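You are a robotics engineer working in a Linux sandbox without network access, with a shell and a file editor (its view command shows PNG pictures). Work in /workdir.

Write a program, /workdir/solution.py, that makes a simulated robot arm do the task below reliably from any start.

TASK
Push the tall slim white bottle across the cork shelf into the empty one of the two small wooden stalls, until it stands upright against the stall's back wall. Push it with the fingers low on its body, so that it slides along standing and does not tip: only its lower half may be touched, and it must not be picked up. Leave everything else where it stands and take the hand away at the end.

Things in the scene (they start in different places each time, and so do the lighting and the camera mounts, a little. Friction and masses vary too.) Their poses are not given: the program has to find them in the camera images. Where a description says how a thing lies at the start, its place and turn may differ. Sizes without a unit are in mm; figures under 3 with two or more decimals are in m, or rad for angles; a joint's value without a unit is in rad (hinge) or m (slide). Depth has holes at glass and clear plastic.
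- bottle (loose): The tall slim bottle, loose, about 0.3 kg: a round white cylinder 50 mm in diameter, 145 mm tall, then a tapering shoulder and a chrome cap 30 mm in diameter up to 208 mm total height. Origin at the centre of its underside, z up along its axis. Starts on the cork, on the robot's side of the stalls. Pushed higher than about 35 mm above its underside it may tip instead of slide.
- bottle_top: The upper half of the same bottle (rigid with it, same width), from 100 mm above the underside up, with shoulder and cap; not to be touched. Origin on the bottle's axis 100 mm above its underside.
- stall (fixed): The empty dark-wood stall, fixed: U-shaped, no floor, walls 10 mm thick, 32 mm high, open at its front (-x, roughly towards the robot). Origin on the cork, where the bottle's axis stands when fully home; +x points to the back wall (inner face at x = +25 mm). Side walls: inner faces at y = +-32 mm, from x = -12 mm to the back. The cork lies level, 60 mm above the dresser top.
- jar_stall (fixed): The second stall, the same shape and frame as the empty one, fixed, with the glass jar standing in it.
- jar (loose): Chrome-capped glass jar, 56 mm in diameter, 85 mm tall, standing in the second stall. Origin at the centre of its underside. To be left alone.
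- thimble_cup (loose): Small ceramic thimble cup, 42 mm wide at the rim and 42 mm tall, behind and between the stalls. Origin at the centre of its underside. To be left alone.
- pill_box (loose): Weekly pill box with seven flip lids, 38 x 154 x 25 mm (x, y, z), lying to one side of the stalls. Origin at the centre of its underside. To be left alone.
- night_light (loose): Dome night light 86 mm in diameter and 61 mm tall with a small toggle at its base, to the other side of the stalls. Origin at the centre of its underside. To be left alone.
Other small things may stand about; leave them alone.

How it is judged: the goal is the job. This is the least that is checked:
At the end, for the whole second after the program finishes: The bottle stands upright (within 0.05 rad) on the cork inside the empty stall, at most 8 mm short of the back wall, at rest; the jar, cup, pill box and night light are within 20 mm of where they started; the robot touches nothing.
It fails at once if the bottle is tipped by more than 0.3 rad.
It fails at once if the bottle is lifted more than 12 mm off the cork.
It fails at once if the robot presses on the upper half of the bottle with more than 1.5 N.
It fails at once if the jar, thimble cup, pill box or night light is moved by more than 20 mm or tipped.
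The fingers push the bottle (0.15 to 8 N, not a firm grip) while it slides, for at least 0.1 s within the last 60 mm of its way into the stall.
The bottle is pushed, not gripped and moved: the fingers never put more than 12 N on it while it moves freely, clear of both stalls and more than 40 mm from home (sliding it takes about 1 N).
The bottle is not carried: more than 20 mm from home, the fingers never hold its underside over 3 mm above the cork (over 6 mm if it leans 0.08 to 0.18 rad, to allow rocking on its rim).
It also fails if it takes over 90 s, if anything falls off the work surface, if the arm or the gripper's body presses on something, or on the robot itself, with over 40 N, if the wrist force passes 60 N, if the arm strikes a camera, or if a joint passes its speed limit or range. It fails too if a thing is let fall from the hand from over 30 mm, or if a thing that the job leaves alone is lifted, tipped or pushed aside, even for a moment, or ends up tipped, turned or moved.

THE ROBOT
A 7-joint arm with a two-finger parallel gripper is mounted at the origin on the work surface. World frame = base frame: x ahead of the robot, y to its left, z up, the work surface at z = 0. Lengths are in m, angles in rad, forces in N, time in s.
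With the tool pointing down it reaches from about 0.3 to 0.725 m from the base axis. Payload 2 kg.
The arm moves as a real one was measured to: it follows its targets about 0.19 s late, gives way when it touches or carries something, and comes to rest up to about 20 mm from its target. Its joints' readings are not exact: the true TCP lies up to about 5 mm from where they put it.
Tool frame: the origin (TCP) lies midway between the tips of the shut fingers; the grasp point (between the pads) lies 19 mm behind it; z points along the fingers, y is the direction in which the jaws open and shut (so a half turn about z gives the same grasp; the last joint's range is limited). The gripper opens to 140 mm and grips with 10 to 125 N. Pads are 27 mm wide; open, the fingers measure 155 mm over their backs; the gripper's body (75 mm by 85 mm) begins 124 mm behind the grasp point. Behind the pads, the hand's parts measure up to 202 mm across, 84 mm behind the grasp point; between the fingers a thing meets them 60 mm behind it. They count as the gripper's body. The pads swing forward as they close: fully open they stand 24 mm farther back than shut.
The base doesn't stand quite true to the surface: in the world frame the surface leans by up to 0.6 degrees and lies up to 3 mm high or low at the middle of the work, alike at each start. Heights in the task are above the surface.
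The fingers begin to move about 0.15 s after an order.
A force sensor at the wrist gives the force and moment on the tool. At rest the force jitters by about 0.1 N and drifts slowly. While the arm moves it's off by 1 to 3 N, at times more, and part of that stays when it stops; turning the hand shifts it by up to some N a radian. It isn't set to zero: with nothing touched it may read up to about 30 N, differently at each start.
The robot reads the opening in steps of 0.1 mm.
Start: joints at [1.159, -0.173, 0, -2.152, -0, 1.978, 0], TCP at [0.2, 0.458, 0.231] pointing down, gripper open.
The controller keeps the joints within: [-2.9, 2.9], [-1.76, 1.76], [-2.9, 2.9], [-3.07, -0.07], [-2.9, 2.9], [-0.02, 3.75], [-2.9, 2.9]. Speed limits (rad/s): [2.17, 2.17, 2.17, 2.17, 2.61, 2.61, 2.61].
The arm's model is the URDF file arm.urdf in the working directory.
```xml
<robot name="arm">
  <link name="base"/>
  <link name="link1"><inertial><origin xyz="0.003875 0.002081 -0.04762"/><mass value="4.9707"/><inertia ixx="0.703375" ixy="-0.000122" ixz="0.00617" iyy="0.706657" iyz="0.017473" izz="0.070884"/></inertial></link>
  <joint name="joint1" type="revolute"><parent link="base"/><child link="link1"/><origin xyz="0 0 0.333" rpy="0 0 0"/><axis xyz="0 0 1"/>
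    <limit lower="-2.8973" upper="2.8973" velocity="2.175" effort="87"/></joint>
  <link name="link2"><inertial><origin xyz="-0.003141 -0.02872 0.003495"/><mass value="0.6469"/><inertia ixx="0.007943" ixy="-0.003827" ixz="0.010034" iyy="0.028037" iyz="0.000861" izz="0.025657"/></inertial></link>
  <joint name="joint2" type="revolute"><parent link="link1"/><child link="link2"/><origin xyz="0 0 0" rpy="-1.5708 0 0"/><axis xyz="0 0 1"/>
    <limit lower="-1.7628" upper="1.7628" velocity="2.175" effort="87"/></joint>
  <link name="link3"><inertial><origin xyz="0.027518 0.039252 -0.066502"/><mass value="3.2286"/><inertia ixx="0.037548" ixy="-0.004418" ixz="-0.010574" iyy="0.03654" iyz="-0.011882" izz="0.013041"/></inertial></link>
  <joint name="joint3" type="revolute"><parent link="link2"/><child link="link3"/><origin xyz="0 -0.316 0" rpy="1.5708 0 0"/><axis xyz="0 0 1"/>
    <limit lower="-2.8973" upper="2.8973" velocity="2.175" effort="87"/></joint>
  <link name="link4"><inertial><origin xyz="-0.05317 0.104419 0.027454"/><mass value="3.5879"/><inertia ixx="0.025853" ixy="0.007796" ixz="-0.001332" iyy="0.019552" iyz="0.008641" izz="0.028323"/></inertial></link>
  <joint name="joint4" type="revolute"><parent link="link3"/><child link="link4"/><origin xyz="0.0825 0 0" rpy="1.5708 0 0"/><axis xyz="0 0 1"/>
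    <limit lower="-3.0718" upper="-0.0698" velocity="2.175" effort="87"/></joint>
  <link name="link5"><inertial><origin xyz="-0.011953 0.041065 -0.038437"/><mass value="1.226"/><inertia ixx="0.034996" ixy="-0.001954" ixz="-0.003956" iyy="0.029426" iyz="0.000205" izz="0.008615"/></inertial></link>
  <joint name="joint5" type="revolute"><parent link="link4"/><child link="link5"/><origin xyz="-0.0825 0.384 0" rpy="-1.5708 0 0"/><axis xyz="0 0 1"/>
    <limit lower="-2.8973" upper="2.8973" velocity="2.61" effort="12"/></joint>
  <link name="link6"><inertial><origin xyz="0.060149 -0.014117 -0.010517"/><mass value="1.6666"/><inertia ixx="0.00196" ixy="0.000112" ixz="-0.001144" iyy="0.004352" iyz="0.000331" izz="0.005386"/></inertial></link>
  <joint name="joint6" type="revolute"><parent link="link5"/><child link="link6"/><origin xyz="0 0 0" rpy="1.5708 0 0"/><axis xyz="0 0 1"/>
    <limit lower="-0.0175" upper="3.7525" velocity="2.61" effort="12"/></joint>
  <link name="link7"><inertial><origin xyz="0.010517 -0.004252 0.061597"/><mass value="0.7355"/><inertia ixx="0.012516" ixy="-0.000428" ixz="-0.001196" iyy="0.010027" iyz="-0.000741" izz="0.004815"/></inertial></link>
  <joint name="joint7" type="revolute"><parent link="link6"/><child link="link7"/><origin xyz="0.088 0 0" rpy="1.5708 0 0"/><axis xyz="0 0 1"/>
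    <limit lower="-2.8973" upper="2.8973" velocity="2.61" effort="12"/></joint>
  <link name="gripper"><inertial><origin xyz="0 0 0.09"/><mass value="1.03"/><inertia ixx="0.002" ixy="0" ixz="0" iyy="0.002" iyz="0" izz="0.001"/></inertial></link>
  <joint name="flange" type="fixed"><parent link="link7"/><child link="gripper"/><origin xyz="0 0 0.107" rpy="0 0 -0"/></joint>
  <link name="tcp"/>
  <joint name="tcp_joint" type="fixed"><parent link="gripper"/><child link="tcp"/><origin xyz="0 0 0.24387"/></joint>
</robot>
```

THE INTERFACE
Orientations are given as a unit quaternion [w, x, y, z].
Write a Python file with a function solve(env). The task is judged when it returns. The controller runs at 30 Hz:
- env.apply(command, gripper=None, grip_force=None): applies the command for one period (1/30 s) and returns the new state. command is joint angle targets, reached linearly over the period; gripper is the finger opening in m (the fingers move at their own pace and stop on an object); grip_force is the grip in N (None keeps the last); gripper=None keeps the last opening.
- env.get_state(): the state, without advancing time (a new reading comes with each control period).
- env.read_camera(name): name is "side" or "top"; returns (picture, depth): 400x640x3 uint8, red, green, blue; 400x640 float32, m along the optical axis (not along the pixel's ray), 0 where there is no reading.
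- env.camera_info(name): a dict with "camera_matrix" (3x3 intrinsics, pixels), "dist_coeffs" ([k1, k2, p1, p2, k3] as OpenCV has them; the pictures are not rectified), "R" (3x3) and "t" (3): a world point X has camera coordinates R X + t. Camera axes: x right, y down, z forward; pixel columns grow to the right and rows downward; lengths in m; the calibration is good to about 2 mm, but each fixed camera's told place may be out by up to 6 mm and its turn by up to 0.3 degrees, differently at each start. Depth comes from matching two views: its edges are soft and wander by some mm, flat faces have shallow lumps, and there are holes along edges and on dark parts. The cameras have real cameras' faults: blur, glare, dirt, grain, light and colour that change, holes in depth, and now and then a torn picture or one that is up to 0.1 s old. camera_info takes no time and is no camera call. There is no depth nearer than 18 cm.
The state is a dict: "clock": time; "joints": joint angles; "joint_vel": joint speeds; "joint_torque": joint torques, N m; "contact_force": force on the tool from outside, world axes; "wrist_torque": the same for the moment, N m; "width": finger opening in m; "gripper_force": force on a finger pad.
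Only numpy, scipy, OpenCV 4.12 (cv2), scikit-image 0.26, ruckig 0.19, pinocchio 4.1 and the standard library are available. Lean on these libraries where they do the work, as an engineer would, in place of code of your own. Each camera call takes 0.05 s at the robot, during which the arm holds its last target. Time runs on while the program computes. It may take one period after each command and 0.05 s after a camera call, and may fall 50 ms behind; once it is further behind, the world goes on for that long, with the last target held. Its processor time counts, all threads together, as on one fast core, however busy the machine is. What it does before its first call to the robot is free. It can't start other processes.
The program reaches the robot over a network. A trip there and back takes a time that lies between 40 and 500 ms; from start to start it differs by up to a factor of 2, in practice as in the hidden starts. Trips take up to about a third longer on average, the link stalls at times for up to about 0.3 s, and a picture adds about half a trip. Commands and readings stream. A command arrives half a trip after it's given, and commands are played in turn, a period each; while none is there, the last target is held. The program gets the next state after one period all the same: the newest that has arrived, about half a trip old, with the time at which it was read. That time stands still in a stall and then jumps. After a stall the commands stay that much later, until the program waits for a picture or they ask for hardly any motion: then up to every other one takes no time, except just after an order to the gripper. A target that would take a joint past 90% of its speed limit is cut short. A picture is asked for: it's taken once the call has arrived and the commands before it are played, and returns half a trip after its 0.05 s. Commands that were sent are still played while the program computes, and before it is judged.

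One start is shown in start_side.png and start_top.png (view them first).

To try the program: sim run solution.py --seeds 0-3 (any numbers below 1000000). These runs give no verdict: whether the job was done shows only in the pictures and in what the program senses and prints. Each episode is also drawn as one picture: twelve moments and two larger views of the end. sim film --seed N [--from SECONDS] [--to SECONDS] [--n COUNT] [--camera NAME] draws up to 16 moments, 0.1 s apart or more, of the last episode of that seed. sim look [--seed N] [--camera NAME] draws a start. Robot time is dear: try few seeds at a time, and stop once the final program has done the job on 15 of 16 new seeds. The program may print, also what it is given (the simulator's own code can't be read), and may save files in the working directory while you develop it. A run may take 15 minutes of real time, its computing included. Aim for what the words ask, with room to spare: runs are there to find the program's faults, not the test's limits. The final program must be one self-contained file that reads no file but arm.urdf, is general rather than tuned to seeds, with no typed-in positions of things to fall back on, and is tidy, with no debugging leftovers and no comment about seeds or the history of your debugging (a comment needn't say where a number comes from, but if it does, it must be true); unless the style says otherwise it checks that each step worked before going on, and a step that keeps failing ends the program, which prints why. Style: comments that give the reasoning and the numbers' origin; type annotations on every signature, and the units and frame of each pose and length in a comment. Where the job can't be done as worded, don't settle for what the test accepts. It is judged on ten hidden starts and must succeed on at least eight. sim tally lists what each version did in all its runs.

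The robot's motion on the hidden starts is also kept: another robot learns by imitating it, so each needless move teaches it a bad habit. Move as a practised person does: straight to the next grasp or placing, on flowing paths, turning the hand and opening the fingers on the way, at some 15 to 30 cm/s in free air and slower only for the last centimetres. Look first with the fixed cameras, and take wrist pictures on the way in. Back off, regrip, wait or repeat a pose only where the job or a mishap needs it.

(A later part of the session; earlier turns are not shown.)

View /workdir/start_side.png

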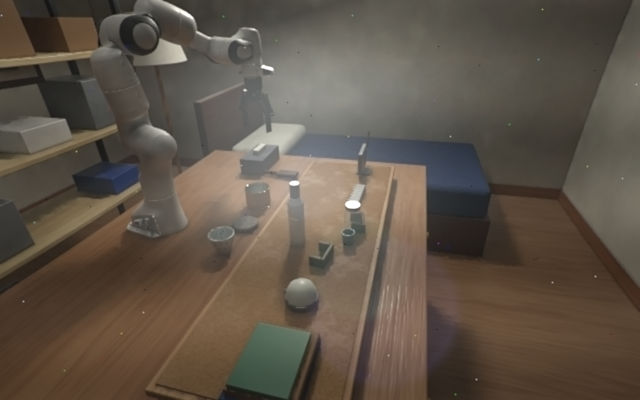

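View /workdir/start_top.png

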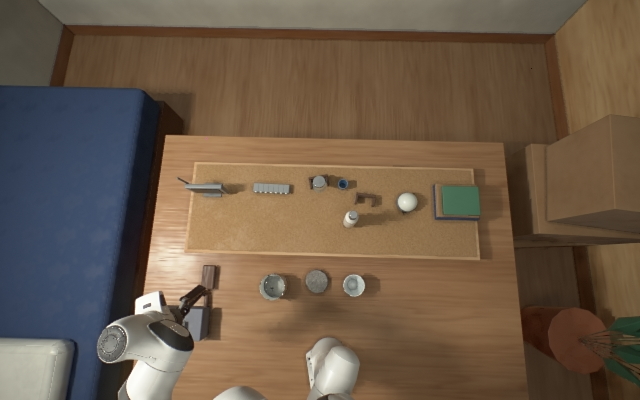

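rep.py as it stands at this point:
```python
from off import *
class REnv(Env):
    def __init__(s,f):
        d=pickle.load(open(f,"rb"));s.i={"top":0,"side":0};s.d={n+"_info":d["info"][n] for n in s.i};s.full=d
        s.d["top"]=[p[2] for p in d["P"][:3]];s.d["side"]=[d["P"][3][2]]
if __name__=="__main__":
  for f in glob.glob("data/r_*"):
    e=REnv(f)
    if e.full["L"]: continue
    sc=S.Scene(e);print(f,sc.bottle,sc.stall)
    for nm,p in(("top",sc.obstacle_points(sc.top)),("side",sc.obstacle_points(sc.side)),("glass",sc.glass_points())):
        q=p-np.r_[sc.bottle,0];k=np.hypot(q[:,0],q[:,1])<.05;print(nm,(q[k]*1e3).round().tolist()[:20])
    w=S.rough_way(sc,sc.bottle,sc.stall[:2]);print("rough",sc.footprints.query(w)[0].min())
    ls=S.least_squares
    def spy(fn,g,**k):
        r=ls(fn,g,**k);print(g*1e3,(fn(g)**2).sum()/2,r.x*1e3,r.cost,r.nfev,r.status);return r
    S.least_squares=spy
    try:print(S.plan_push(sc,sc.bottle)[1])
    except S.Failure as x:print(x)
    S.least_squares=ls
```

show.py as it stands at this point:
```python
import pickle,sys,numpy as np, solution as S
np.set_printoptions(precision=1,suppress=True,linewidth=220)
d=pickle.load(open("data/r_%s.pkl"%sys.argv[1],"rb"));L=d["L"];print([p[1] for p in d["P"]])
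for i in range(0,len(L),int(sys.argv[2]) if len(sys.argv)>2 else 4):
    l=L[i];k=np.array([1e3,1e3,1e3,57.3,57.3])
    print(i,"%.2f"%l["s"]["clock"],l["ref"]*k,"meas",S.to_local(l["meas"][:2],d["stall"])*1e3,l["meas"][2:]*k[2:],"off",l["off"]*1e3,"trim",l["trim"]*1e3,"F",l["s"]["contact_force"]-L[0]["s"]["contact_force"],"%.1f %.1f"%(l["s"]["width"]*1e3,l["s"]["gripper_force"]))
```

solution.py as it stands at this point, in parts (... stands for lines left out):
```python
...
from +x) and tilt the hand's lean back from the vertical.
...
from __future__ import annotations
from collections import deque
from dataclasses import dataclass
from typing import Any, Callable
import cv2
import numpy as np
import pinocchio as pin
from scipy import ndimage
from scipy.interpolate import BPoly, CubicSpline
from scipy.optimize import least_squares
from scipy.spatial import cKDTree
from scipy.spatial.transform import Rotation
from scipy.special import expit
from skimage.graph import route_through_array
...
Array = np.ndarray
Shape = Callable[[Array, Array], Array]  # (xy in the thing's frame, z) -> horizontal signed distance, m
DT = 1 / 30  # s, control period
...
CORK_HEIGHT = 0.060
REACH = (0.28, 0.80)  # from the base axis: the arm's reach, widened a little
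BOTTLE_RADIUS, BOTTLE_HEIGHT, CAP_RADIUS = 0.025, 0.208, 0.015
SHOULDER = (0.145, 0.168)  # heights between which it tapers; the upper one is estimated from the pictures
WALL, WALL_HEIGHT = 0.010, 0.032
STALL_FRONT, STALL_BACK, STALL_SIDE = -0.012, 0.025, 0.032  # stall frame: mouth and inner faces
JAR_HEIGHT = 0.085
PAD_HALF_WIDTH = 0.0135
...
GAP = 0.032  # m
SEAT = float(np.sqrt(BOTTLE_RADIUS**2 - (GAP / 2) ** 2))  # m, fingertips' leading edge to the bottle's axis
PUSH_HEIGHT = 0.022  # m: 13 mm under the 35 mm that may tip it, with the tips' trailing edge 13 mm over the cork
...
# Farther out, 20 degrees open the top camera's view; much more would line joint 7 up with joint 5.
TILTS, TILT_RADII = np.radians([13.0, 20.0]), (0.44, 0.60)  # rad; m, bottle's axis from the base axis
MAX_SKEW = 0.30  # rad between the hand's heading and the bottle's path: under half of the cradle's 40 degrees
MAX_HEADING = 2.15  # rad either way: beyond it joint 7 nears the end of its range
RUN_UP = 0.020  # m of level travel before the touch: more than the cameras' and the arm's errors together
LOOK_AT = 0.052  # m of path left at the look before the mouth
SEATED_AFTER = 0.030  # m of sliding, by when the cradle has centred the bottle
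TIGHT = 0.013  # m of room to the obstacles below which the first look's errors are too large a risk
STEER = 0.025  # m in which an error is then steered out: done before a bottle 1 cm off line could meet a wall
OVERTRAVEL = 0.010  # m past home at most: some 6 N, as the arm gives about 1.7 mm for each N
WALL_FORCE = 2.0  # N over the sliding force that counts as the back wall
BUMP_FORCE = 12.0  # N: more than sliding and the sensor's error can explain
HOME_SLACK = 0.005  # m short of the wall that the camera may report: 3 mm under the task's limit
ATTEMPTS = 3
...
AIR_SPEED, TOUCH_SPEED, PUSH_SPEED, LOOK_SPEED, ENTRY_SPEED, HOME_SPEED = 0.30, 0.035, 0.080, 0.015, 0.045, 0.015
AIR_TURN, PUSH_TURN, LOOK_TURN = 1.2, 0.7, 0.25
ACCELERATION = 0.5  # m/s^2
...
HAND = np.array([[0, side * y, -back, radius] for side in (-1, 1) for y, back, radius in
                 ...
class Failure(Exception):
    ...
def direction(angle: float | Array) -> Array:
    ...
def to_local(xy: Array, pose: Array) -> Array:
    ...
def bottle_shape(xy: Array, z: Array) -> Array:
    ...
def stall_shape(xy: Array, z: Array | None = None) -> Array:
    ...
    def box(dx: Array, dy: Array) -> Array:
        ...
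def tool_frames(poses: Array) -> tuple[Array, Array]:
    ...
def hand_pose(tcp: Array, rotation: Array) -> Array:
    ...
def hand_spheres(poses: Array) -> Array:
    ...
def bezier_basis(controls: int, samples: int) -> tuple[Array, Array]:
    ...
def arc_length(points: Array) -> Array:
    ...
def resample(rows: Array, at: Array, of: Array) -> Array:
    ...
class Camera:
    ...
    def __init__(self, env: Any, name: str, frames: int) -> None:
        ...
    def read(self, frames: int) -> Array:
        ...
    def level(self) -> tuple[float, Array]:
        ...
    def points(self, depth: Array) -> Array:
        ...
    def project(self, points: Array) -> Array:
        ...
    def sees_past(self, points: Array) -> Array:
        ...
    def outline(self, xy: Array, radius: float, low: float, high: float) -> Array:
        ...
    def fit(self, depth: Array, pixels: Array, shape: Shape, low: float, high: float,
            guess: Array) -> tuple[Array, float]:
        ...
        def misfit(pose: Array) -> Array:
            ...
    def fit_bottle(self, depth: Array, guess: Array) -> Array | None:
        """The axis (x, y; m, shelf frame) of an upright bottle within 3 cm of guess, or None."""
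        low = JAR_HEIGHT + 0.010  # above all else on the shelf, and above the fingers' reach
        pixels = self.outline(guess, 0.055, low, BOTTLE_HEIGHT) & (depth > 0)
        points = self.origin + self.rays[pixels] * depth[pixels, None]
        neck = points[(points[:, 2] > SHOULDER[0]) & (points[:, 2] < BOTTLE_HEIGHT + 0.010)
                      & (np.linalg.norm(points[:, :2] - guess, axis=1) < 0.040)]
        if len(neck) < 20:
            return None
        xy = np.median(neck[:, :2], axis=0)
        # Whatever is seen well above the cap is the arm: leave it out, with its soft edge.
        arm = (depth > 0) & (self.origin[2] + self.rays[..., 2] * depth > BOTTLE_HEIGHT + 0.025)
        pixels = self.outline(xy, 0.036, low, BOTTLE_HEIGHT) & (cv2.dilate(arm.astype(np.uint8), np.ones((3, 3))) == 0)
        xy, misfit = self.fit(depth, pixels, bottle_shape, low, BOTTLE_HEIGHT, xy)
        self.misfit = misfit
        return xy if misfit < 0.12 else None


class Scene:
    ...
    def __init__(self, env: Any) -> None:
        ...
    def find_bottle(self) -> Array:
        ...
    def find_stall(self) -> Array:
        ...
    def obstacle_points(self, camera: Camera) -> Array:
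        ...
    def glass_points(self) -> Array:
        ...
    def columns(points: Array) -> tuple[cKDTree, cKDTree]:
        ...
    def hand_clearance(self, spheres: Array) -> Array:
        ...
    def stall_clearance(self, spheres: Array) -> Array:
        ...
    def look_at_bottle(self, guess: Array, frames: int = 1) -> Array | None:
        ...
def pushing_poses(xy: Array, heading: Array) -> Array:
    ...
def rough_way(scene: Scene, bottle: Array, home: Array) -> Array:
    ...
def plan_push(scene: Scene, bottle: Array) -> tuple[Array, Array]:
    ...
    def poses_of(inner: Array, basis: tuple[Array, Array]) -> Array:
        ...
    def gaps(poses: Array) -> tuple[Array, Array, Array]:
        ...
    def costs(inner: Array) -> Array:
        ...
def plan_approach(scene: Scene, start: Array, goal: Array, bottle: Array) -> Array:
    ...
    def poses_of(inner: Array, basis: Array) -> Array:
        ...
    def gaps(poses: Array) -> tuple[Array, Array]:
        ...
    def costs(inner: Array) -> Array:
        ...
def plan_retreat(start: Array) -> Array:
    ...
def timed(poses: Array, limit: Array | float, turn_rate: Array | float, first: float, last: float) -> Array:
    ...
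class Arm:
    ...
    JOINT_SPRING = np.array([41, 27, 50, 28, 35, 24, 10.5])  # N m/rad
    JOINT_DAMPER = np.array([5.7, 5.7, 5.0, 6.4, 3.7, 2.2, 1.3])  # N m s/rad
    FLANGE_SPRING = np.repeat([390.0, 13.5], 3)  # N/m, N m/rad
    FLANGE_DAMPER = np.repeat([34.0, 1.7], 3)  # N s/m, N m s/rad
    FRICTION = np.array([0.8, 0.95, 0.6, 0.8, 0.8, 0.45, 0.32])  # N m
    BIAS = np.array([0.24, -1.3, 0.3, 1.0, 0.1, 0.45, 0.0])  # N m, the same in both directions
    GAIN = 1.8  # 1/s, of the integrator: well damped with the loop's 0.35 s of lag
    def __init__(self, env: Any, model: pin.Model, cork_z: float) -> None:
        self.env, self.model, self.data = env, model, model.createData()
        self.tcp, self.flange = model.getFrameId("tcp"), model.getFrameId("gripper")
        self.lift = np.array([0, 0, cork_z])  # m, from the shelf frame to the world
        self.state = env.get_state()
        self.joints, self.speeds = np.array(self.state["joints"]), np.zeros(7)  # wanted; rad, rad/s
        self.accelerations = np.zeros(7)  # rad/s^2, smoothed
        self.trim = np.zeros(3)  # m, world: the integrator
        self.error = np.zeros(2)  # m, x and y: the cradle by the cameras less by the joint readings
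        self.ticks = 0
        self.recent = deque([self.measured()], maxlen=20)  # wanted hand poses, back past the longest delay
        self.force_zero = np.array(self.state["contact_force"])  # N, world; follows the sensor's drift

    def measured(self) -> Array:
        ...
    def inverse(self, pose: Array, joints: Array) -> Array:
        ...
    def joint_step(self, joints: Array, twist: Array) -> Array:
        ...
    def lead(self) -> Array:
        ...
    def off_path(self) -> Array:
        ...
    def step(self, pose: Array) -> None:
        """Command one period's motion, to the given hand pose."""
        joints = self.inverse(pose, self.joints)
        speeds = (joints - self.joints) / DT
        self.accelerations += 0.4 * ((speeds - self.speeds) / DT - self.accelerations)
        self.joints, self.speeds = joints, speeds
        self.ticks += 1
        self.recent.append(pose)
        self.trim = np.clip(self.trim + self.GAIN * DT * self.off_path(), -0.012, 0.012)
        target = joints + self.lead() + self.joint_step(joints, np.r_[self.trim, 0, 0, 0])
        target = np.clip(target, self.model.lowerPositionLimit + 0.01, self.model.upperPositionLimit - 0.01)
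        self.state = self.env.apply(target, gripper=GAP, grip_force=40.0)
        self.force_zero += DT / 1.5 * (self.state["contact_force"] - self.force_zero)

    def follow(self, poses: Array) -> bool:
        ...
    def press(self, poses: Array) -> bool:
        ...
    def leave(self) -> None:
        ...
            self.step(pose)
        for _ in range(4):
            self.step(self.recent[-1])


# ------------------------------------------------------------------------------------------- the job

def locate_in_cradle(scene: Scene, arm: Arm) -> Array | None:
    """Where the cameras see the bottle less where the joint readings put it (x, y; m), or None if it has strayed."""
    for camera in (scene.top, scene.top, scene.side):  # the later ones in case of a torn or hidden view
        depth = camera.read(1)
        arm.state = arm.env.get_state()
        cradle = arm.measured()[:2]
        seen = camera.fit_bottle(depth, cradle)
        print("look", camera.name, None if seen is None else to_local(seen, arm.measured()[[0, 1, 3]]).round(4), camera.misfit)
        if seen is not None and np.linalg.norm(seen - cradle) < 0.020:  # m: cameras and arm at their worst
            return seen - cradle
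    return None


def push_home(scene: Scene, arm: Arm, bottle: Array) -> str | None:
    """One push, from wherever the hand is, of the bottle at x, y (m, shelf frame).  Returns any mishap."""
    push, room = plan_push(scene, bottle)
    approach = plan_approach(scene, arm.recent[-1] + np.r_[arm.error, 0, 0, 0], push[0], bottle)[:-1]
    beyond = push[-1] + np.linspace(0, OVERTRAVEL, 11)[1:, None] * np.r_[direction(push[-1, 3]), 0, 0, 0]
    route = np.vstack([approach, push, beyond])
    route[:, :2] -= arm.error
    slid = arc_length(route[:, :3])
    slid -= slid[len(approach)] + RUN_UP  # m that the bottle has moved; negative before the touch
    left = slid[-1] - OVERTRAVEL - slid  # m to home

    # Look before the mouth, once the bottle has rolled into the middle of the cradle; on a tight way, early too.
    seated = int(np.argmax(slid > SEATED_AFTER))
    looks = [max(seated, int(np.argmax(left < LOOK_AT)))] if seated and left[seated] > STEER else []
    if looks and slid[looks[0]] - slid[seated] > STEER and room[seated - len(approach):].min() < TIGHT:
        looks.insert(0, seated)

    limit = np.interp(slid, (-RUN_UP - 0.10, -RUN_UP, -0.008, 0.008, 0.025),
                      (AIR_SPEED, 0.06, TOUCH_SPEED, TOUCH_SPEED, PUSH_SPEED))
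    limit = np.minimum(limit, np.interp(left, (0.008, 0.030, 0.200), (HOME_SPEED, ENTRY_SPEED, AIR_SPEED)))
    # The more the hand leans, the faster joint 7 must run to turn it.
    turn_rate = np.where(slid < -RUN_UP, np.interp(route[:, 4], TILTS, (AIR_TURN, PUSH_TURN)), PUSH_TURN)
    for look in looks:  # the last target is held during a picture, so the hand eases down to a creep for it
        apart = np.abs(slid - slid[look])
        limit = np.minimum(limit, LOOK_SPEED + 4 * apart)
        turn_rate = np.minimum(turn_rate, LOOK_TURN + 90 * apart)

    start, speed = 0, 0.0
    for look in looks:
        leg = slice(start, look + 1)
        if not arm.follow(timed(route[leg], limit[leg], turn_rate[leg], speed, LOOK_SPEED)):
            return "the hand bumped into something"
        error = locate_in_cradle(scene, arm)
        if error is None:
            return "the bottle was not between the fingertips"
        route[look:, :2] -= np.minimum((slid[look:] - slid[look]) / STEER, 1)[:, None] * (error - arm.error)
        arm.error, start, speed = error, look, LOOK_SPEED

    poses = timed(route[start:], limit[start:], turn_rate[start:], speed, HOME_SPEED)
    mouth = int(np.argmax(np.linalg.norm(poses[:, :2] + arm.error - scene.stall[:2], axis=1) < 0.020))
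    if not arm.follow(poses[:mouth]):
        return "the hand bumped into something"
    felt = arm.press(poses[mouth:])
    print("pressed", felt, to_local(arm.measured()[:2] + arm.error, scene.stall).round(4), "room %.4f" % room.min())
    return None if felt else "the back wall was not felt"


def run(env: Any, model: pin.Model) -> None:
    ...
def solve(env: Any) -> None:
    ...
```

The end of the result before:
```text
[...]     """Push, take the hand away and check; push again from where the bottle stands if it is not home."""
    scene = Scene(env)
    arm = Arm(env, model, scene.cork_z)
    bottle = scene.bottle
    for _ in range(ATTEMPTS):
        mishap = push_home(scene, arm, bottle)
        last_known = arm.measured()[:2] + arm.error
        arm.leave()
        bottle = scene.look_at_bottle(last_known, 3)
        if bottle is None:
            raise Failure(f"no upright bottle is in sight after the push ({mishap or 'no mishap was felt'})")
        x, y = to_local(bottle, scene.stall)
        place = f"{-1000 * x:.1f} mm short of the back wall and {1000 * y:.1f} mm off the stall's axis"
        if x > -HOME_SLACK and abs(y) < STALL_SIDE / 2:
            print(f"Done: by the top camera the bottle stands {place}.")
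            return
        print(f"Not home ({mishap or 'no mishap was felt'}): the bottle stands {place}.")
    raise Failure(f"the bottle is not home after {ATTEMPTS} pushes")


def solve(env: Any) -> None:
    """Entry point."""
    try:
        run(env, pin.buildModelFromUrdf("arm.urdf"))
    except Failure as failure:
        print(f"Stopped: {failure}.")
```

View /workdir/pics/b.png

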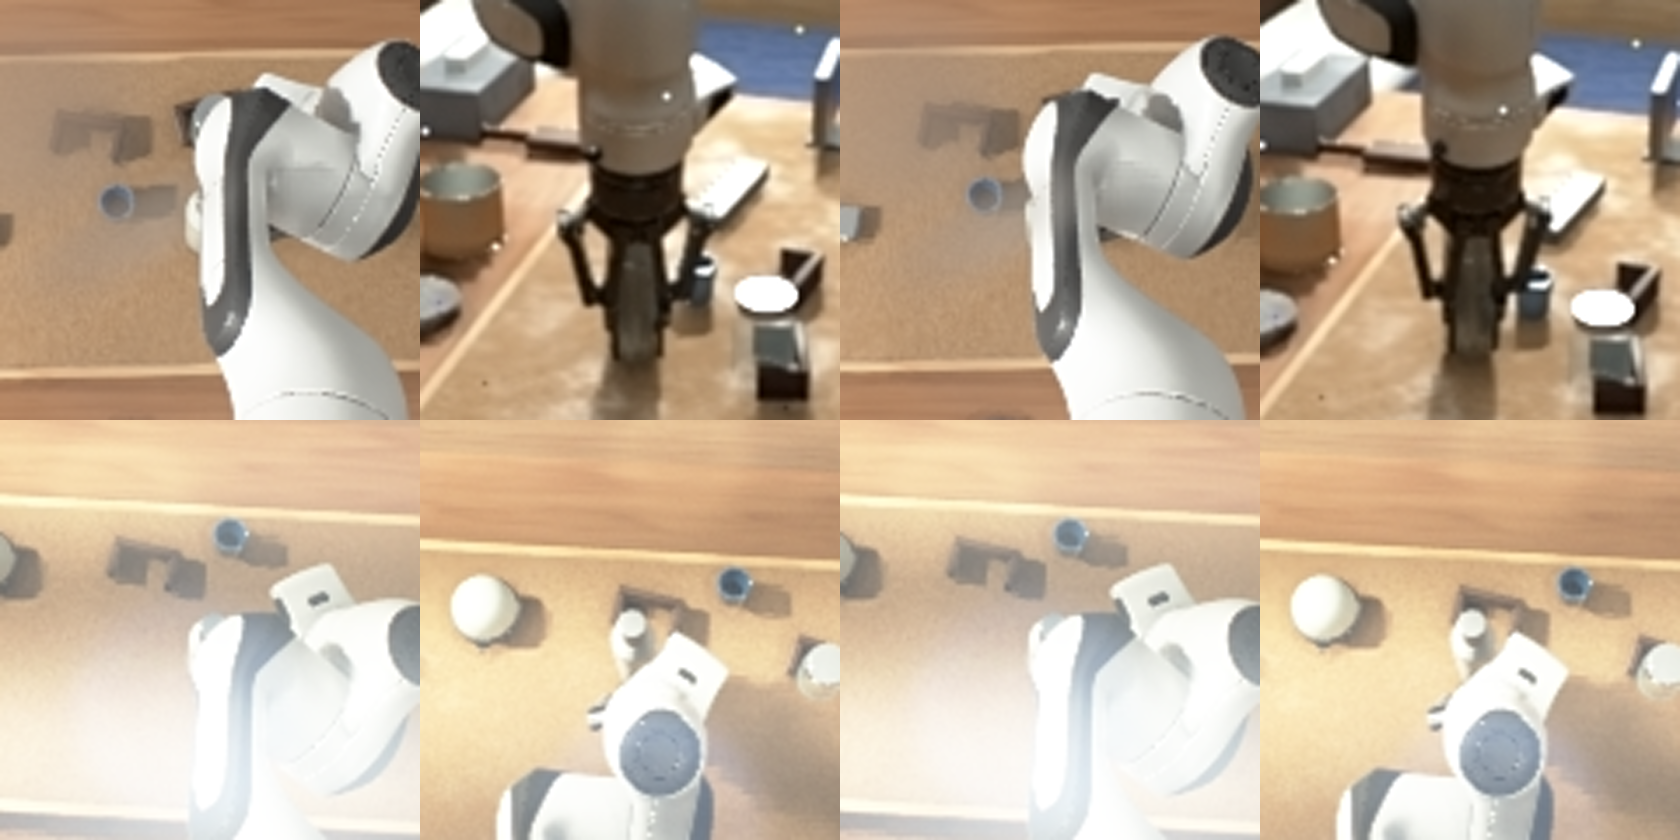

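```bash
cd /workdir; python3 - <<'E'
s=open("solution.py").read()
def R(a,b):
    global s
    assert a in s,a
    s=s.replace(a,b)
R("""        pixels = self.outline(xy, 0.036, low, BOTTLE_HEIGHT) & (cv2.dilate(arm.astype(np.uint8), np.ones((3, 3))) == 0)
""","""        arm = cv2.dilate(arm.astype(np.uint8), np.ones((3, 3))) > 0
        self.hid = arm[self.outline(xy, BOTTLE_RADIUS, SHOULDER[0], BOTTLE_HEIGHT)].mean()
        if arm[self.outline(xy, BOTTLE_RADIUS, SHOULDER[0], BOTTLE_HEIGHT)].mean() > 0.35:
            return None
        pixels = self.outline(xy, 0.036, low, BOTTLE_HEIGHT) & ~arm
""")
R(s[s.index("def locate_in_cradle"):s.index("def push_home")],'''def locate_in_cradle(scene: Scene, arm: Arm) -> Array | None:
    """The bottle's place by the cameras less the cradle's by the joints (x, y; m), or None if it has strayed."""
    for camera in (scene.top, scene.side):  # the second in case of a torn or hidden view
        depth = camera.read(1)
        arm.state = arm.env.get_state()
        cradle = arm.measured()[:2]
        seen = camera.fit_bottle(depth, cradle)
        print("look", camera.name, None if seen is None else to_local(seen, arm.measured()[[0, 1, 3]]).round(4), "%.3f hid %.2f head %.2f pad %.2f" % (camera.misfit, camera.hid, arm.measured()[3], max(arm.pad_forces)))
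        if seen is not None and np.linalg.norm(seen - cradle) < 0.020:  # m: cameras and arm at their worst
            return seen - cradle
    # Unseen but still felt: go on as before, for the stall's walls guide in a bottle that is a little off line.
    return arm.error if max(arm.pad_forces) > PAD_TOUCH else None


''')
R(s[s.index("    # Look before the mouth, once"):s.index("    limit = np.interp(slid, (-RUN_UP - 0.10")],'''    # Look before the mouth; where the way is tight, also as early as the bottle is seated and in view.
    possible = np.flatnonzero((slid > SEATED_AFTER) & (left > STEER) & (route[:, 3] < HIDDEN_HEADING))
    looks = list(possible[left[possible] < LOOK_AT][:1])
    if looks and slid[looks[0]] - slid[possible[0]] > STEER and room[possible[0] - len(approach):].min() < TIGHT:
        looks.insert(0, possible[0])

''')
R("TIGHT = 0.013","HIDDEN_HEADING = 0.75  # rad: heading farther left, the forearm comes between the top camera and the bottle\nPAD_TOUCH = 0.1  # N on a finger pad: it reads 0 in free air and 0.3 or more while the bottle slides\nTIGHT = 0.013")
R("        self.force_zero = np","        self.pad_forces = deque([0.0], maxlen=8)  # N, the latest readings\n        self.force_zero = np")
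R("        self.force_zero += DT",'        self.pad_forces.append(float(self.state["gripper_force"]))\n        self.force_zero += DT')
open("solution.py","w").write(s)
E
cat > seat.py <<'E'
from rep import *
A=[];B=[]
for f in glob.glob("data/r_*"):
    e=REnv(f);d=e.full;sc=S.Scene(e);L=d["L"]
    for n,i,(im,dep) in d["P"][4:]:
        m=L[i-1]["meas"]
        if m[2]>.04 or n!="top":continue
        sc.top.hid=-1;xy=sc.top.fit_bottle(dep,m[:2]);m=L[i]["meas"]
        pf=np.array([l["s"]["gripper_force"] for l in L[i-12:i+25]])
        print(f,"head %.2f hid %.2f"%(m[3],sc.top.hid),None if xy is None else (xy-m[:2])*1e3,"pad %.2f %.2f"%(pf.min(),np.median(pf)))
        if xy is not None: A.append(np.c_[np.eye(2),S.direction(m[3])]);B.append(xy-m[:2])
A=np.vstack(A);B=np.hstack(B);c=np.linalg.lstsq(A,B,rcond=None)[0];r=(B-A@c).std();print(c*1e3,r*1e3,r*1e3*np.sqrt(np.diag(np.linalg.inv(A.T@A))))
E
python3 seat.py; cat solution.py tail.py > dev.py; sim run dev.py --seeds 0; sim film --seed 0 --from 3 --to 14 --n 12 --camera top
```

```text
data/r_510_-1.pkl head -0.28 hid 0.00 [-3.1  1.6] pad 0.41 0.48
data/r_561_24.pkl head -0.51 hid 0.09 [-3.4  5.7] pad 0.35 0.42
data/r_550_61.pkl head -0.32 hid 0.02 [-7.7  1.8] pad 0.33 0.39
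data/r_465_-77.pkl head -0.18 hid 0.00 [-7.4  1.2] pad 0.47 0.52
data/r_490_29.pkl head -0.21 hid 0.04 [-4.2 -0.5] pad 0.50 0.55
data/r_572_-63.pkl head 1.93 hid -1.00 None pad 0.00 0.07
data/r_572_-63.pkl head 1.93 hid -1.00 None pad 0.00 0.07
data/r_572_-63.pkl head 1.95 hid -1.00 None pad 0.00 0.00
data/r_572_-63.pkl head 1.95 hid -1.00 None pad 0.00 0.00
data/r_572_-63.pkl head 1.83 hid -1.00 None pad 0.00 0.14
data/r_572_-63.pkl head 1.83 hid -1.00 None pad 0.00 0.14
data/r_569_46.pkl head 0.23 hid 0.11 [-1.5  1.8] pad 0.41 0.63
data/r_501_0.pkl head 0.16 hid 0.00 [-5.6  3.1] pad 0.84 1.01
data/r_529_-46.pkl head -0.26 hid 0.00 [-7.6 -3.5] pad 0.68 0.73
data/r_560_-53.pkl head 0.32 hid 0.03 [-2.3  3.5] pad 0.31 0.46
data/r_593_42.pkl head -0.59 hid 0.10 [-7.4  4. ] pad 0.32 0.38
data/r_498_50.pkl head -0.02 hid 0.09 [-8.8  2.3] pad 0.63 0.85
data/r_580_22.pkl head -0.52 hid 0.06 [-8.7  4.4] pad 0.17 0.27
data/r_570_39.pkl head 0.19 hid 0.00 [-11.4  -5.6] pad 0.27 0.42
data/r_580_-43.pkl head 1.27 hid 0.43 None pad 0.44 0.76
data/r_580_-43.pkl head 0.21 hid 0.05 [-10.7  -2.3] pad 0.68 0.76
[-2.4  0.7 -4.2] 2.915857622414356 [2.6 0.8 2.7]
seed 0: ran (15.36 s, 0.27 s of it while the program computed)
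  peaks (forces smoothed over 0.04 s; joint_speed as a share of its limit): {'wrist_N': 8.41, 'joint_speed': 0.64}
  printed:
    look top [-0.0001  0.0055] 0.026 hid 0.00 head 0.72 pad 0.54
    look top [-0.0051  0.0031] 0.030 hid 0.11 head -0.38 pad 0.84
    pressed True [ 0.0003 -0.0027] room 0.0109
    Done: by the top camera the bottle stands -0.9 mm short of the back wall and -4.9 mm off the stall's axis.
    572_-63 stall [ 0.674  0.112 -0.177] cork 0.0605 t0 0.94 z 21.1..23.5 off 4.0 q4 -2.77
seed 0 drawn, picture: /workdir/pics/film_46_0.png
1 run
picture: /workdir/pics/part_1_0.png
```

View /workdir/pics/part_1_0.png

```bash
cd /workdir; python3 show.py 572_-63 4 | sed -n '22,95p' | cut -c1-210
```

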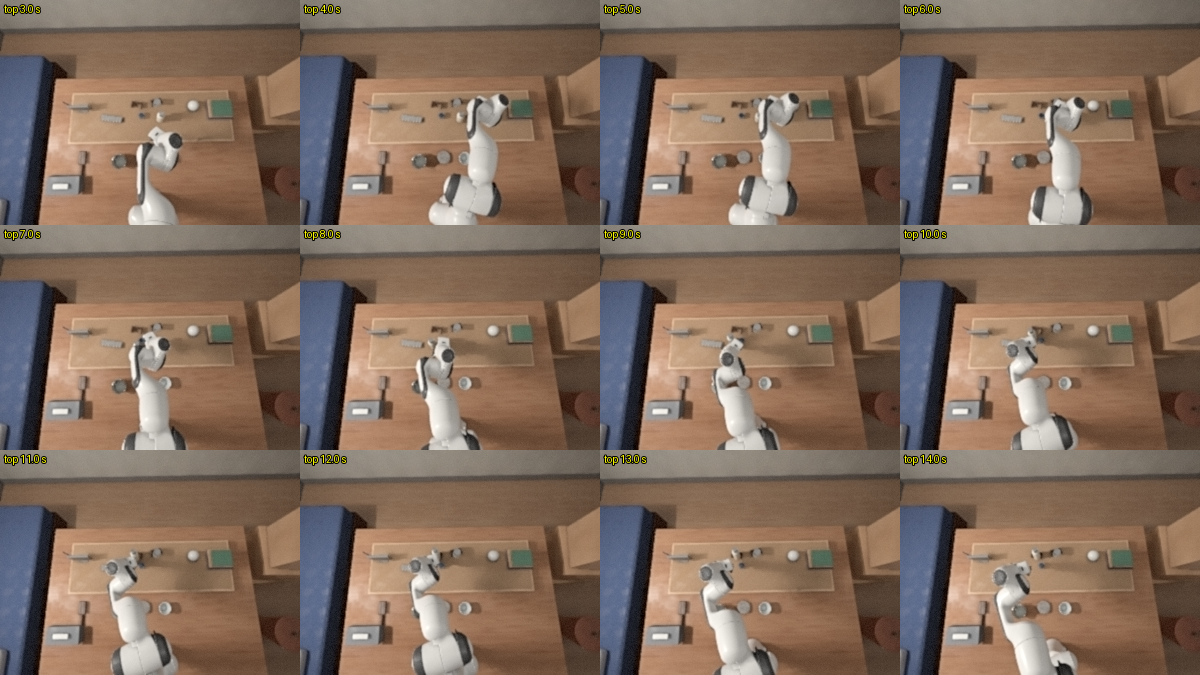

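```text
80 3.62 [ 532.1 -106.7   36.2   98.2   19.1] meas [-131.1 -239.9] [46.5 97.8 18.5] off [ 0.1  0.8 -0.6] trim [ 0.1 -0.8  0.4] F [-1.2 -1.6 -0.8] 32.0 0.0
84 3.75 [ 553.4 -104.6   29.4   98.4   19.2] meas [ -98.8 -243.6] [36.1 98.5 18.8] off [-0.1  3.2 -0.5] trim [ 0.1 -0.4  0.2] F [-0.1 -1.1 -0.3] 32.0 0.0
88 3.88 [567.6 -97.9  25.   98.4  19.2] meas [ -77.7 -237.8] [28.9 98.6 18.9] off [-1.2  3.7  0.1] trim [0.  0.4 0.1] F [ 0.4 -0.   0.2] 32.0 0.0
92 4.02 [575.1 -89.2  22.5  98.4  19.2] meas [ -63.4 -226.5] [24.4 98.5 18.9] off [-2.4  2.9 -0. ] trim [-0.4  1.3  0.2] F [-0.5  0.8  0.5] 32.0 0.0
96 4.15 [575.8 -80.8  22.   98.4  19.2] meas [ -58.5 -215.4] [22.6 98.4 19. ] off [-3.1  1.1 -0.2] trim [-1.   1.8  0.1] F [ 0.  -0.2  0. ] 32.0 0.0
100 4.28 [574.7 -74.5  22.   98.4  19.1] meas [ -59.4 -206.3] [22.  98.4 19.2] off [-3.5 -0.6 -0. ] trim [-1.8  1.9  0.1] F [0.3 0.2 0.6] 32.0 0.0
104 4.41 [573.9 -69.5  22.   98.4  19. ] meas [ -64.3 -200.4] [21.4 98.4 19.1] off [-0.9 -0.2  0.6] trim [-2.4  1.8  0.1] F [-1.4  0.7  0.1] 32.0 0.0
108 4.55 [573.1 -64.9  22.   98.4  19. ] meas [ -66.9 -196.7] [21.2 98.4 18.9] off [0.2 0.  0.8] trim [-2.5  1.8  0.3] F [-0.2 -0.4  0.5] 32.0 0.5
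112 4.67 [572.3 -60.3  22.   99.5  18.9] meas [ -67.6 -194.3] [21.2 98.3 18.7] off [0.1 0.  0.8] trim [-2.5  1.8  0.5] F [-0.5 -1.1  0.4] 32.0 0.5
116 4.81 [571.4 -55.8  22.  101.2  18.9] meas [ -68.9 -190.6] [21.3 98.8 18.6] off [0.1 0.  0.7] trim [-2.4  1.8  0.7] F [-1.1 -1.5  0.2] 32.0 0.3
120 4.94 [570.1 -50.4  22.  103.4  18.8] meas [ -69.3 -186.6] [ 21.2 100.8  18.3] off [-1.  -0.2  0.8] trim [-2.5  1.8  0.9] F [-0.6 -0.9  0.8] 32.0 0.6
124 5.08 [567.9 -43.   22.  106.5  18.7] meas [ -71.  -181.7] [ 21.3 102.8  18.1] off [-1.2 -0.3  0.7] trim [-2.8  1.7  1.1] F [-0.7 -1.6 -0.3] 32.0 0.5
128 5.21 [564.5 -33.2  22.  110.1  18.5] meas [ -74.  -175.3] [ 21.3 105.7  18. ] off [-1.1 -0.3  0.7] trim [-3.1  1.6  1.2] F [-0.7 -2.  -0.1] 32.0 0.5
132 5.35 [560.3 -23.4  22.  112.2  18.3] meas [ -79.1 -165.8] [ 21.4 109.6  17.8] off [-1.1 -0.4  0.6] trim [-3.3  1.6  1.4] F [-0.4 -1.   0.9] 32.0 0.5
136 5.47 [556.  -13.6  22.  112.1  18.1] meas [ -84.  -156.3] [ 21.2 112.2  17.6] off [-1.9 -0.8  0.8] trim [-3.6  1.4  1.6] F [-0.2 -1.   1.2] 32.0 0.7
140 5.61 [552.   -3.8  22.  109.9  17.9] meas [ -91.7 -147.1] [ 21.5 112.6  17.7] off [-0.6 -0.3  0.5] trim [-4.   1.3  1.7] F [-0.3 -0.3  0.1] 32.0 0.5
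144 5.74 [548.4   6.3  22.  106.3  17.7] meas [ -98.9 -138.5] [ 21.4 110.7  17.7] off [0.5 0.2 0.6] trim [-4.1  1.2  1.8] F [ 0.  -1.1  0.8] 32.0 0.5
148 5.88 [545.5  16.5  22.  102.2  17.6] meas [-105.4 -130.1] [ 21.5 107.2  17.6] off [1.8 0.6 0.5] trim [-3.8  1.3  2. ] F [-0.2 -1.3  0.1] 32.0 0.5
152 6.01 [543.4  27.   22.   97.9  17.6] meas [-111.3 -120.8] [ 21.6 103.   17.5] off [2.8 0.8 0.4] trim [-3.3  1.5  2.1] F [-0.6 -0.2 -0. ] 32.0 0.5
156 6.14 [542.1  37.6  22.   93.6  17.5] meas [-115.9 -110.7] [21.6 98.7 17.4] off [3.3 0.6 0.4] trim [-2.6  1.7  2.2] F [-1.2 -0.6 -0.2] 32.0 0.5
160 6.28 [541.5  48.2  22.   89.5  17.5] meas [-119.3 -100.1] [21.7 94.4 17.4] off [3.2 0.3 0.3] trim [-1.8  1.8  2.3] F [-1.5 -0.6 -0.5] 32.0 0.5
164 6.40 [541.8  58.9  22.   85.5  17.6] meas [-121.5  -90. ] [21.8 90.6 17.4] off [2.9 0.1 0.2] trim [-1.   1.8  2.3] F [-1.  -0.7 -0.9] 32.0 0.5
168 6.55 [542.8  69.5  22.   81.4  17.7] meas [-123.   -77.9] [21.9 86.  17.5] off [ 2.3 -0.1  0.1] trim [-0.4  1.8  2.3] F [-1.6 -1.2 -0.7] 32.0 0.5
172 6.67 [544.5  80.   22.   77.1  17.8] meas [-123.4  -67.8] [22.  82.2 17.6] off [ 1.7 -0.2 -0. ] trim [0.1 1.8 2.4] F [-0.6 -0.5 -0.2] 32.0 0.5
176 6.81 [547.2  90.4  22.   72.5  18. ] meas [-123.2  -57. ] [22.1 78.  17.7] off [ 1.2 -0.2 -0.1] trim [0.5 1.8 2.3] F [-0.5 -1.1 -0.7] 32.0 0.5
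180 6.94 [550.6 100.3  22.   67.3  18.2] meas [-122.2  -46.3] [22.2 73.5 17.9] off [ 0.8 -0.2 -0.2] trim [0.7 1.7 2.3] F [-0.6 -0.5 -0.1] 32.0 0.5
184 7.07 [554.5 108.9  22.   61.9  18.5] meas [-120.7  -36.4] [22.3 68.7 18.1] off [ 0.6 -0.2 -0.3] trim [0.9 1.6 2.2] F [-0.8 -0.6 -0. ] 32.0 0.5
188 7.22 [558.5 115.9  22.   56.6  18.7] meas [-118.2  -25.3] [22.5 62.7 18.4] off [ 0.7 -0.4 -0.5] trim [1.1 1.6 2.1] F [-0.6  0.3 -0.5] 32.0 0.5
192 7.34 [562.5 121.5  22.   51.2  18.9] meas [-115.8  -17.8] [22.6 57.7 18.6] off [ 0.8 -0.5 -0.6] trim [1.2 1.5 2. ] F [ 0.3 -0.9 -0. ] 32.0 0.5
196 7.48 [566.2 125.8  22.   46.3  19.1] meas [-112.7  -10.9] [22.8 52.  18.9] off [ 0.8 -0.6 -0.8] trim [1.4 1.3 1.9] F [-0.2 -0.2 -0.1] 32.0 0.5
200 7.61 [568.7 128.3  22.   43.   19.3] meas [-109.9   -6. ] [22.9 47.1 19. ] off [ 0.7 -0.7 -0.9] trim [1.6 1.2 1.7] F [-0.4 -0.3 -0.2] 32.0 0.5
204 7.92 [570.5 129.6  22.   40.7  19.3] meas [-105.6   -0.5] [22.8 40.7 19.2] off [ 0.4 -1.  -0.8] trim [1.8 1.  1.5] F [-0.5  0.3  1.2] 32.0 0.6
208 8.05 [573.5 131.1  22.   37.2  19.5] meas [-105.1   -0.5] [22.9 40.  19.3] off [ 0.3 -0.6 -0.9] trim [1.9 0.8 1.2] F [-0.6  0.   0.6] 32.0 0.6
212 8.18 [577.9 133.   22.   32.   19.7] meas [-102.8   -0.5] [22.8 37.7 19.3] off [-0.3  0.6 -0.8] trim [1.9 0.7 1. ] F [-0.6 -0.7  1. ] 32.0 0.6
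216 8.32 [582.4 134.5  22.   26.6  19.8] meas [-99.1   2.1] [23.  33.1 19.5] off [-0.2  0.6 -1. ] trim [1.8 0.9 0.8] F [-0.6 -1.2  1.3] 32.0 0.5
220 8.45 [587.  135.5  22.   21.3  20. ] meas [-95.7   5.7] [23.1 27.8 19.7] off [ 0.3 -0.8 -1.1] trim [1.8 0.9 0.6] F [-1.  -0.8  1.1] 32.0 0.5
224 8.58 [591.6 136.2  22.   15.9  20. ] meas [-92.1   8.1] [23.2 22.4 19.9] off [ 0.3 -1.4 -1.2] trim [1.9 0.7 0.3] F [-0.7 -0.7  0.6] 32.0 0.6
228 8.72 [596.2 136.7  22.   10.6  20. ] meas [-87.8   9.6] [23.2 17.1 19.9] off [ 0.2 -1.4 -1.2] trim [2.  0.3 0. ] F [-0.5 -0.7  2. ] 32.0 0.6
232 8.85 [600.7 137.3  22.    5.3  20. ] meas [-82.4  10.6] [23.4 11.7 20. ] off [ 0.1 -0.9 -1.4] trim [ 2.   0.  -0.3] F [-0.9 -0.2  0.5] 32.0 0.6
236 8.98 [605.4 137.5  22.   -0.1  20. ] meas [-76.6  12.2] [23.2  6.3 20.3] off [ 0.  -0.6 -1.2] trim [ 2.  -0.1 -0.6] F [-0.7 -1.2  1.9] 32.0 0.6
240 9.12 [610.7 137.3  22.   -5.4  20. ] meas [-71.3  13.7] [23.1  0.9 20.5] off [-0.  -0.9 -1.1] trim [ 2.  -0.3 -0.9] F [-0.9 -1.3  1.9] 32.0 0.7
244 9.26 [616.7 136.5  22.  -10.8  20. ] meas [-65.8  14.8] [23.  -4.7 20.5] off [-0.1 -1.4 -1. ] trim [ 2.  -0.6 -1.2] F [-0.4 -1.   2. ] 32.0 0.7
248 9.38 [623.6 134.8  22.  -16.   20. ] meas [-60.3  15.4] [23.1 -9.7 20.4] off [-0.4 -1.9 -1.1] trim [ 1.9 -0.9 -1.4] F [-0.7 -1.1  1.9] 32.0 0.7
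252 9.45 [628.5 133.3  22.  -19.2  20. ] meas [-57.1  15.6] [ 23.1 -12.4  20.4] off [-0.5 -2.2 -1.1] trim [ 1.8 -1.4 -1.7] F [-0.7 -0.8  2.4] 32.0 0.8
256 9.65 [631.4 132.2  22.  -20.8  20. ] meas [-46.7  15.7] [ 22.9 -18.9  20.4] off [-1.2 -3.4 -0.9] trim [ 1.6 -2.1 -1.9] F [ 0.4 -1.3  2.3] 32.0 0.8
260 10.03 [633.6 131.3  22.  -22.   20. ] meas [-41.   13.9] [ 22.3 -21.9  20.3] off [-2.7 -2.  -0.3] trim [ 1.  -2.6 -2. ] F [-0.4 -0.4  1.7] 32.0 0.8
264 10.16 [637.2 129.7  22.  -23.7  20. ] meas [-40.7  13.6] [ 22.4 -22.2  20.3] off [-1.1 -2.5 -0.4] trim [ 0.7 -3.2 -2.1] F [-0.4 -0.1  1.8] 32.0 0.8
268 10.30 [643.1 126.8  22.  -26.   20. ] meas [-38.5  12.3] [ 22.3 -23.4  20.3] off [-0.8 -1.8 -0.3] trim [ 0.5 -3.8 -2.2] F [-0.4 -0.7  2.1] 32.0 0.9
272 10.43 [649.4 123.4  22.  -27.8  20. ] meas [-33.8  10.2] [ 22.4 -25.4  20.2] off [-0.6 -1.1 -0.4] trim [ 0.3 -4.1 -2.3] F [-0.5 -0.4  2.1] 32.0 0.9
276 10.56 [654.5 120.5  22.  -28.9  20. ] meas [-26.7   7.9] [ 22.3 -27.7  20.2] off [-0.6 -1.1 -0.3] trim [ 0.1 -4.4 -2.4] F [-0.  -0.6  2.3] 32.0 0.9
280 10.69 [658.8 118.1  22.  -29.4  20. ] meas [-20.5   5.9] [ 22.3 -28.9  20.2] off [-0.7 -1.2 -0.3] trim [-0.  -4.7 -2.4] F [ 0.4 -0.6  2.7] 32.0 0.9
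284 10.82 [662.3 116.1  22.  -29.5  20. ] meas [-15.6   3.6] [ 22.3 -29.4  20.2] off [-0.4 -0.8 -0.3] trim [-0.2 -4.9 -2.5] F [-0.4 -1.   2.3] 32.0 0.9
288 10.96 [665.3 114.4  22.  -29.4  20. ] meas [-11.8   1.9] [ 22.3 -29.6  20.3] off [-0.3 -0.5 -0.3] trim [-0.3 -5.1 -2.6] F [ 0.  -0.4  1.9] 32.0 0.9
292 11.09 [667.8 113.   22.  -29.2  20. ] meas [-8.6  0.4] [ 22.3 -29.5  20.3] off [-0.1 -0.1 -0.3] trim [-0.3 -5.2 -2.7] F [-0.3 -0.8  1.8] 32.0 0.9
296 11.22 [669.9 111.9  22.  -28.9  20. ] meas [-6.2 -0.9] [ 22.4 -29.2  20.2] off [ 0.1  0.3 -0.4] trim [-0.3 -5.2 -2.7] F [-0.4 -0.4  1.9] 32.0 0.9
300 11.36 [671.7 110.9  22.  -28.5  20. ] meas [-4.3 -2.1] [ 22.4 -28.9  20.2] off [ 0.4  0.7 -0.4] trim [-0.2 -5.1 -2.8] F [-0.6 -0.5  1.8] 32.0 0.9
304 11.49 [673.5 109.9  22.  -28.   20. ] meas [-2.9 -3.2] [ 22.4 -28.5  20.2] off [ 0.7  1.2 -0.4] trim [-0.1 -4.8 -2.9] F [-0.2 -0.1  1.2] 32.0 0.8
308 11.62 [675.2 109.   22.  -27.4  20. ] meas [-1.9 -4.2] [ 22.5 -28.1  20.1] off [ 0.9  1.8 -0.5] trim [ 0.1 -4.5 -3. ] F [-0.1 -0.2  2. ] 32.0 0.8
312 11.76 [677.  108.1  22.  -26.6  20. ] meas [-0.7 -5. ] [ 22.5 -27.5  20.1] off [ 1.1  2.1 -0.5] trim [ 0.3 -4.  -3.1] F [ 0.  -0.5  2. ] 32.0 0.8
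316 11.89 [678.8 107.2  22.  -26.3  20. ] meas [ 0.8 -5.8] [ 22.5 -26.8  20. ] off [ 1.3  2.4 -0.5] trim [ 0.6 -3.5 -3.2] F [ 0.3 -0.8  1. ] 32.0 0.8
320 12.03 [680.6 106.3  22.  -26.3  20. ] meas [ 2.6 -6.9] [ 22.4 -26.1  20. ] off [ 1.5  2.9 -0.4] trim [ 0.9 -2.9 -3.4] F [-0.5 -1.3  1.5] 32.0 0.9
324 12.17 [682.3 105.4  22.  -26.3  20. ] meas [ 4.8 -6.8] [ 21.9 -26.2  20. ] off [1.1 2.3 0.1] trim [ 1.2 -2.2 -3.4] F [-5.6 -0.7  6.2] 32.0 3.4
328 12.29 [680.6 106.3  22.1 -26.3  20. ] meas [ 4.8 -6.8] [ 22.  -26.3  20. ] off [1.1 2.3 0. ] trim [ 1.5 -1.7 -3.4] F [-5.2 -0.6  5. ] 32.0 3.1
332 12.43 [670.9 111.1  23.7 -26.3  20. ] meas [ 4.3 -6.7] [ 21.9 -26.3  19.9] off [1.1 2.3 0.1] trim [ 1.8 -1.1 -3.4] F [-0.7 -1.7  2.5] 32.0 1.1
336 12.57 [655.8 118.6  33.4 -26.3  20. ] meas [-0.6 -5.4] [ 20.9 -26.3  19.9] off [1.5 2.3 2. ] trim [ 2.1 -0.6 -3.3] F [ 2. -1.  0.] 32.0 0.0
340 12.69 [640.7 126.   55.2 -26.3  20. ] meas [-12.8   0.4] [ 23.4 -26.3  19.9] off [ 2.1 -0.4  3.6] trim [ 2.5 -0.2 -2.6] F [ 1.2 -2.  -1.3] 32.0 0.0
344 12.82 [628.5 132.   80.8 -26.3  20. ] meas [-28.7   9. ] [ 40.9 -26.3  20. ] off [ 0.6 -4.   1.9] trim [ 2.9 -0.7 -1.9] F [ 0.8 -1.4 -1.3] 32.0 0.0
348 12.96 [617.5 137.5 106.6 -26.3  20. ] meas [-41.8  14.5] [ 71.2 -26.3  20.2] off [-2.6 -4.2 -0.2] trim [ 2.8 -1.7 -1.6] F [ 1.2 -1.5  1.3] 32.0 0.0
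352 13.10 [609.  141.7 126.3 -26.3  20. ] meas [-53.7  17.2] [102.7 -26.3  20.3] off [-4.6 -2.5 -1.4] trim [ 1.9 -2.6 -1.8] F [ 1.3 -0.6  0.3] 32.0 0.0
356 13.22 [603.8 144.2 138.1 -26.3  20. ] meas [-63.   18.6] [124.4 -26.3  20.3] off [-4.8 -1.  -1.8] trim [ 0.8 -3.1 -2.2] F [ 0.6 -1.6  1.4] 32.0 0.0
360 13.36 [602.1 145.1 142.  -26.3  20. ] meas [-69.8  19.3] [137.  -26.3  20.3] off [-3.8 -0.1 -1.7] trim [-0.3 -3.2 -2.6] F [ 1.  -1.4  1.1] 32.0 0.0
364 13.49 [602.1 145.1 142.  -26.3  20. ] meas [-72.7  19.5] [141.  -26.3  20.2] off [-2.9  0.2 -1.3] trim [-1.1 -3.2 -3. ] F [ 0.1 -1.   0.9] 32.0 0.0
```

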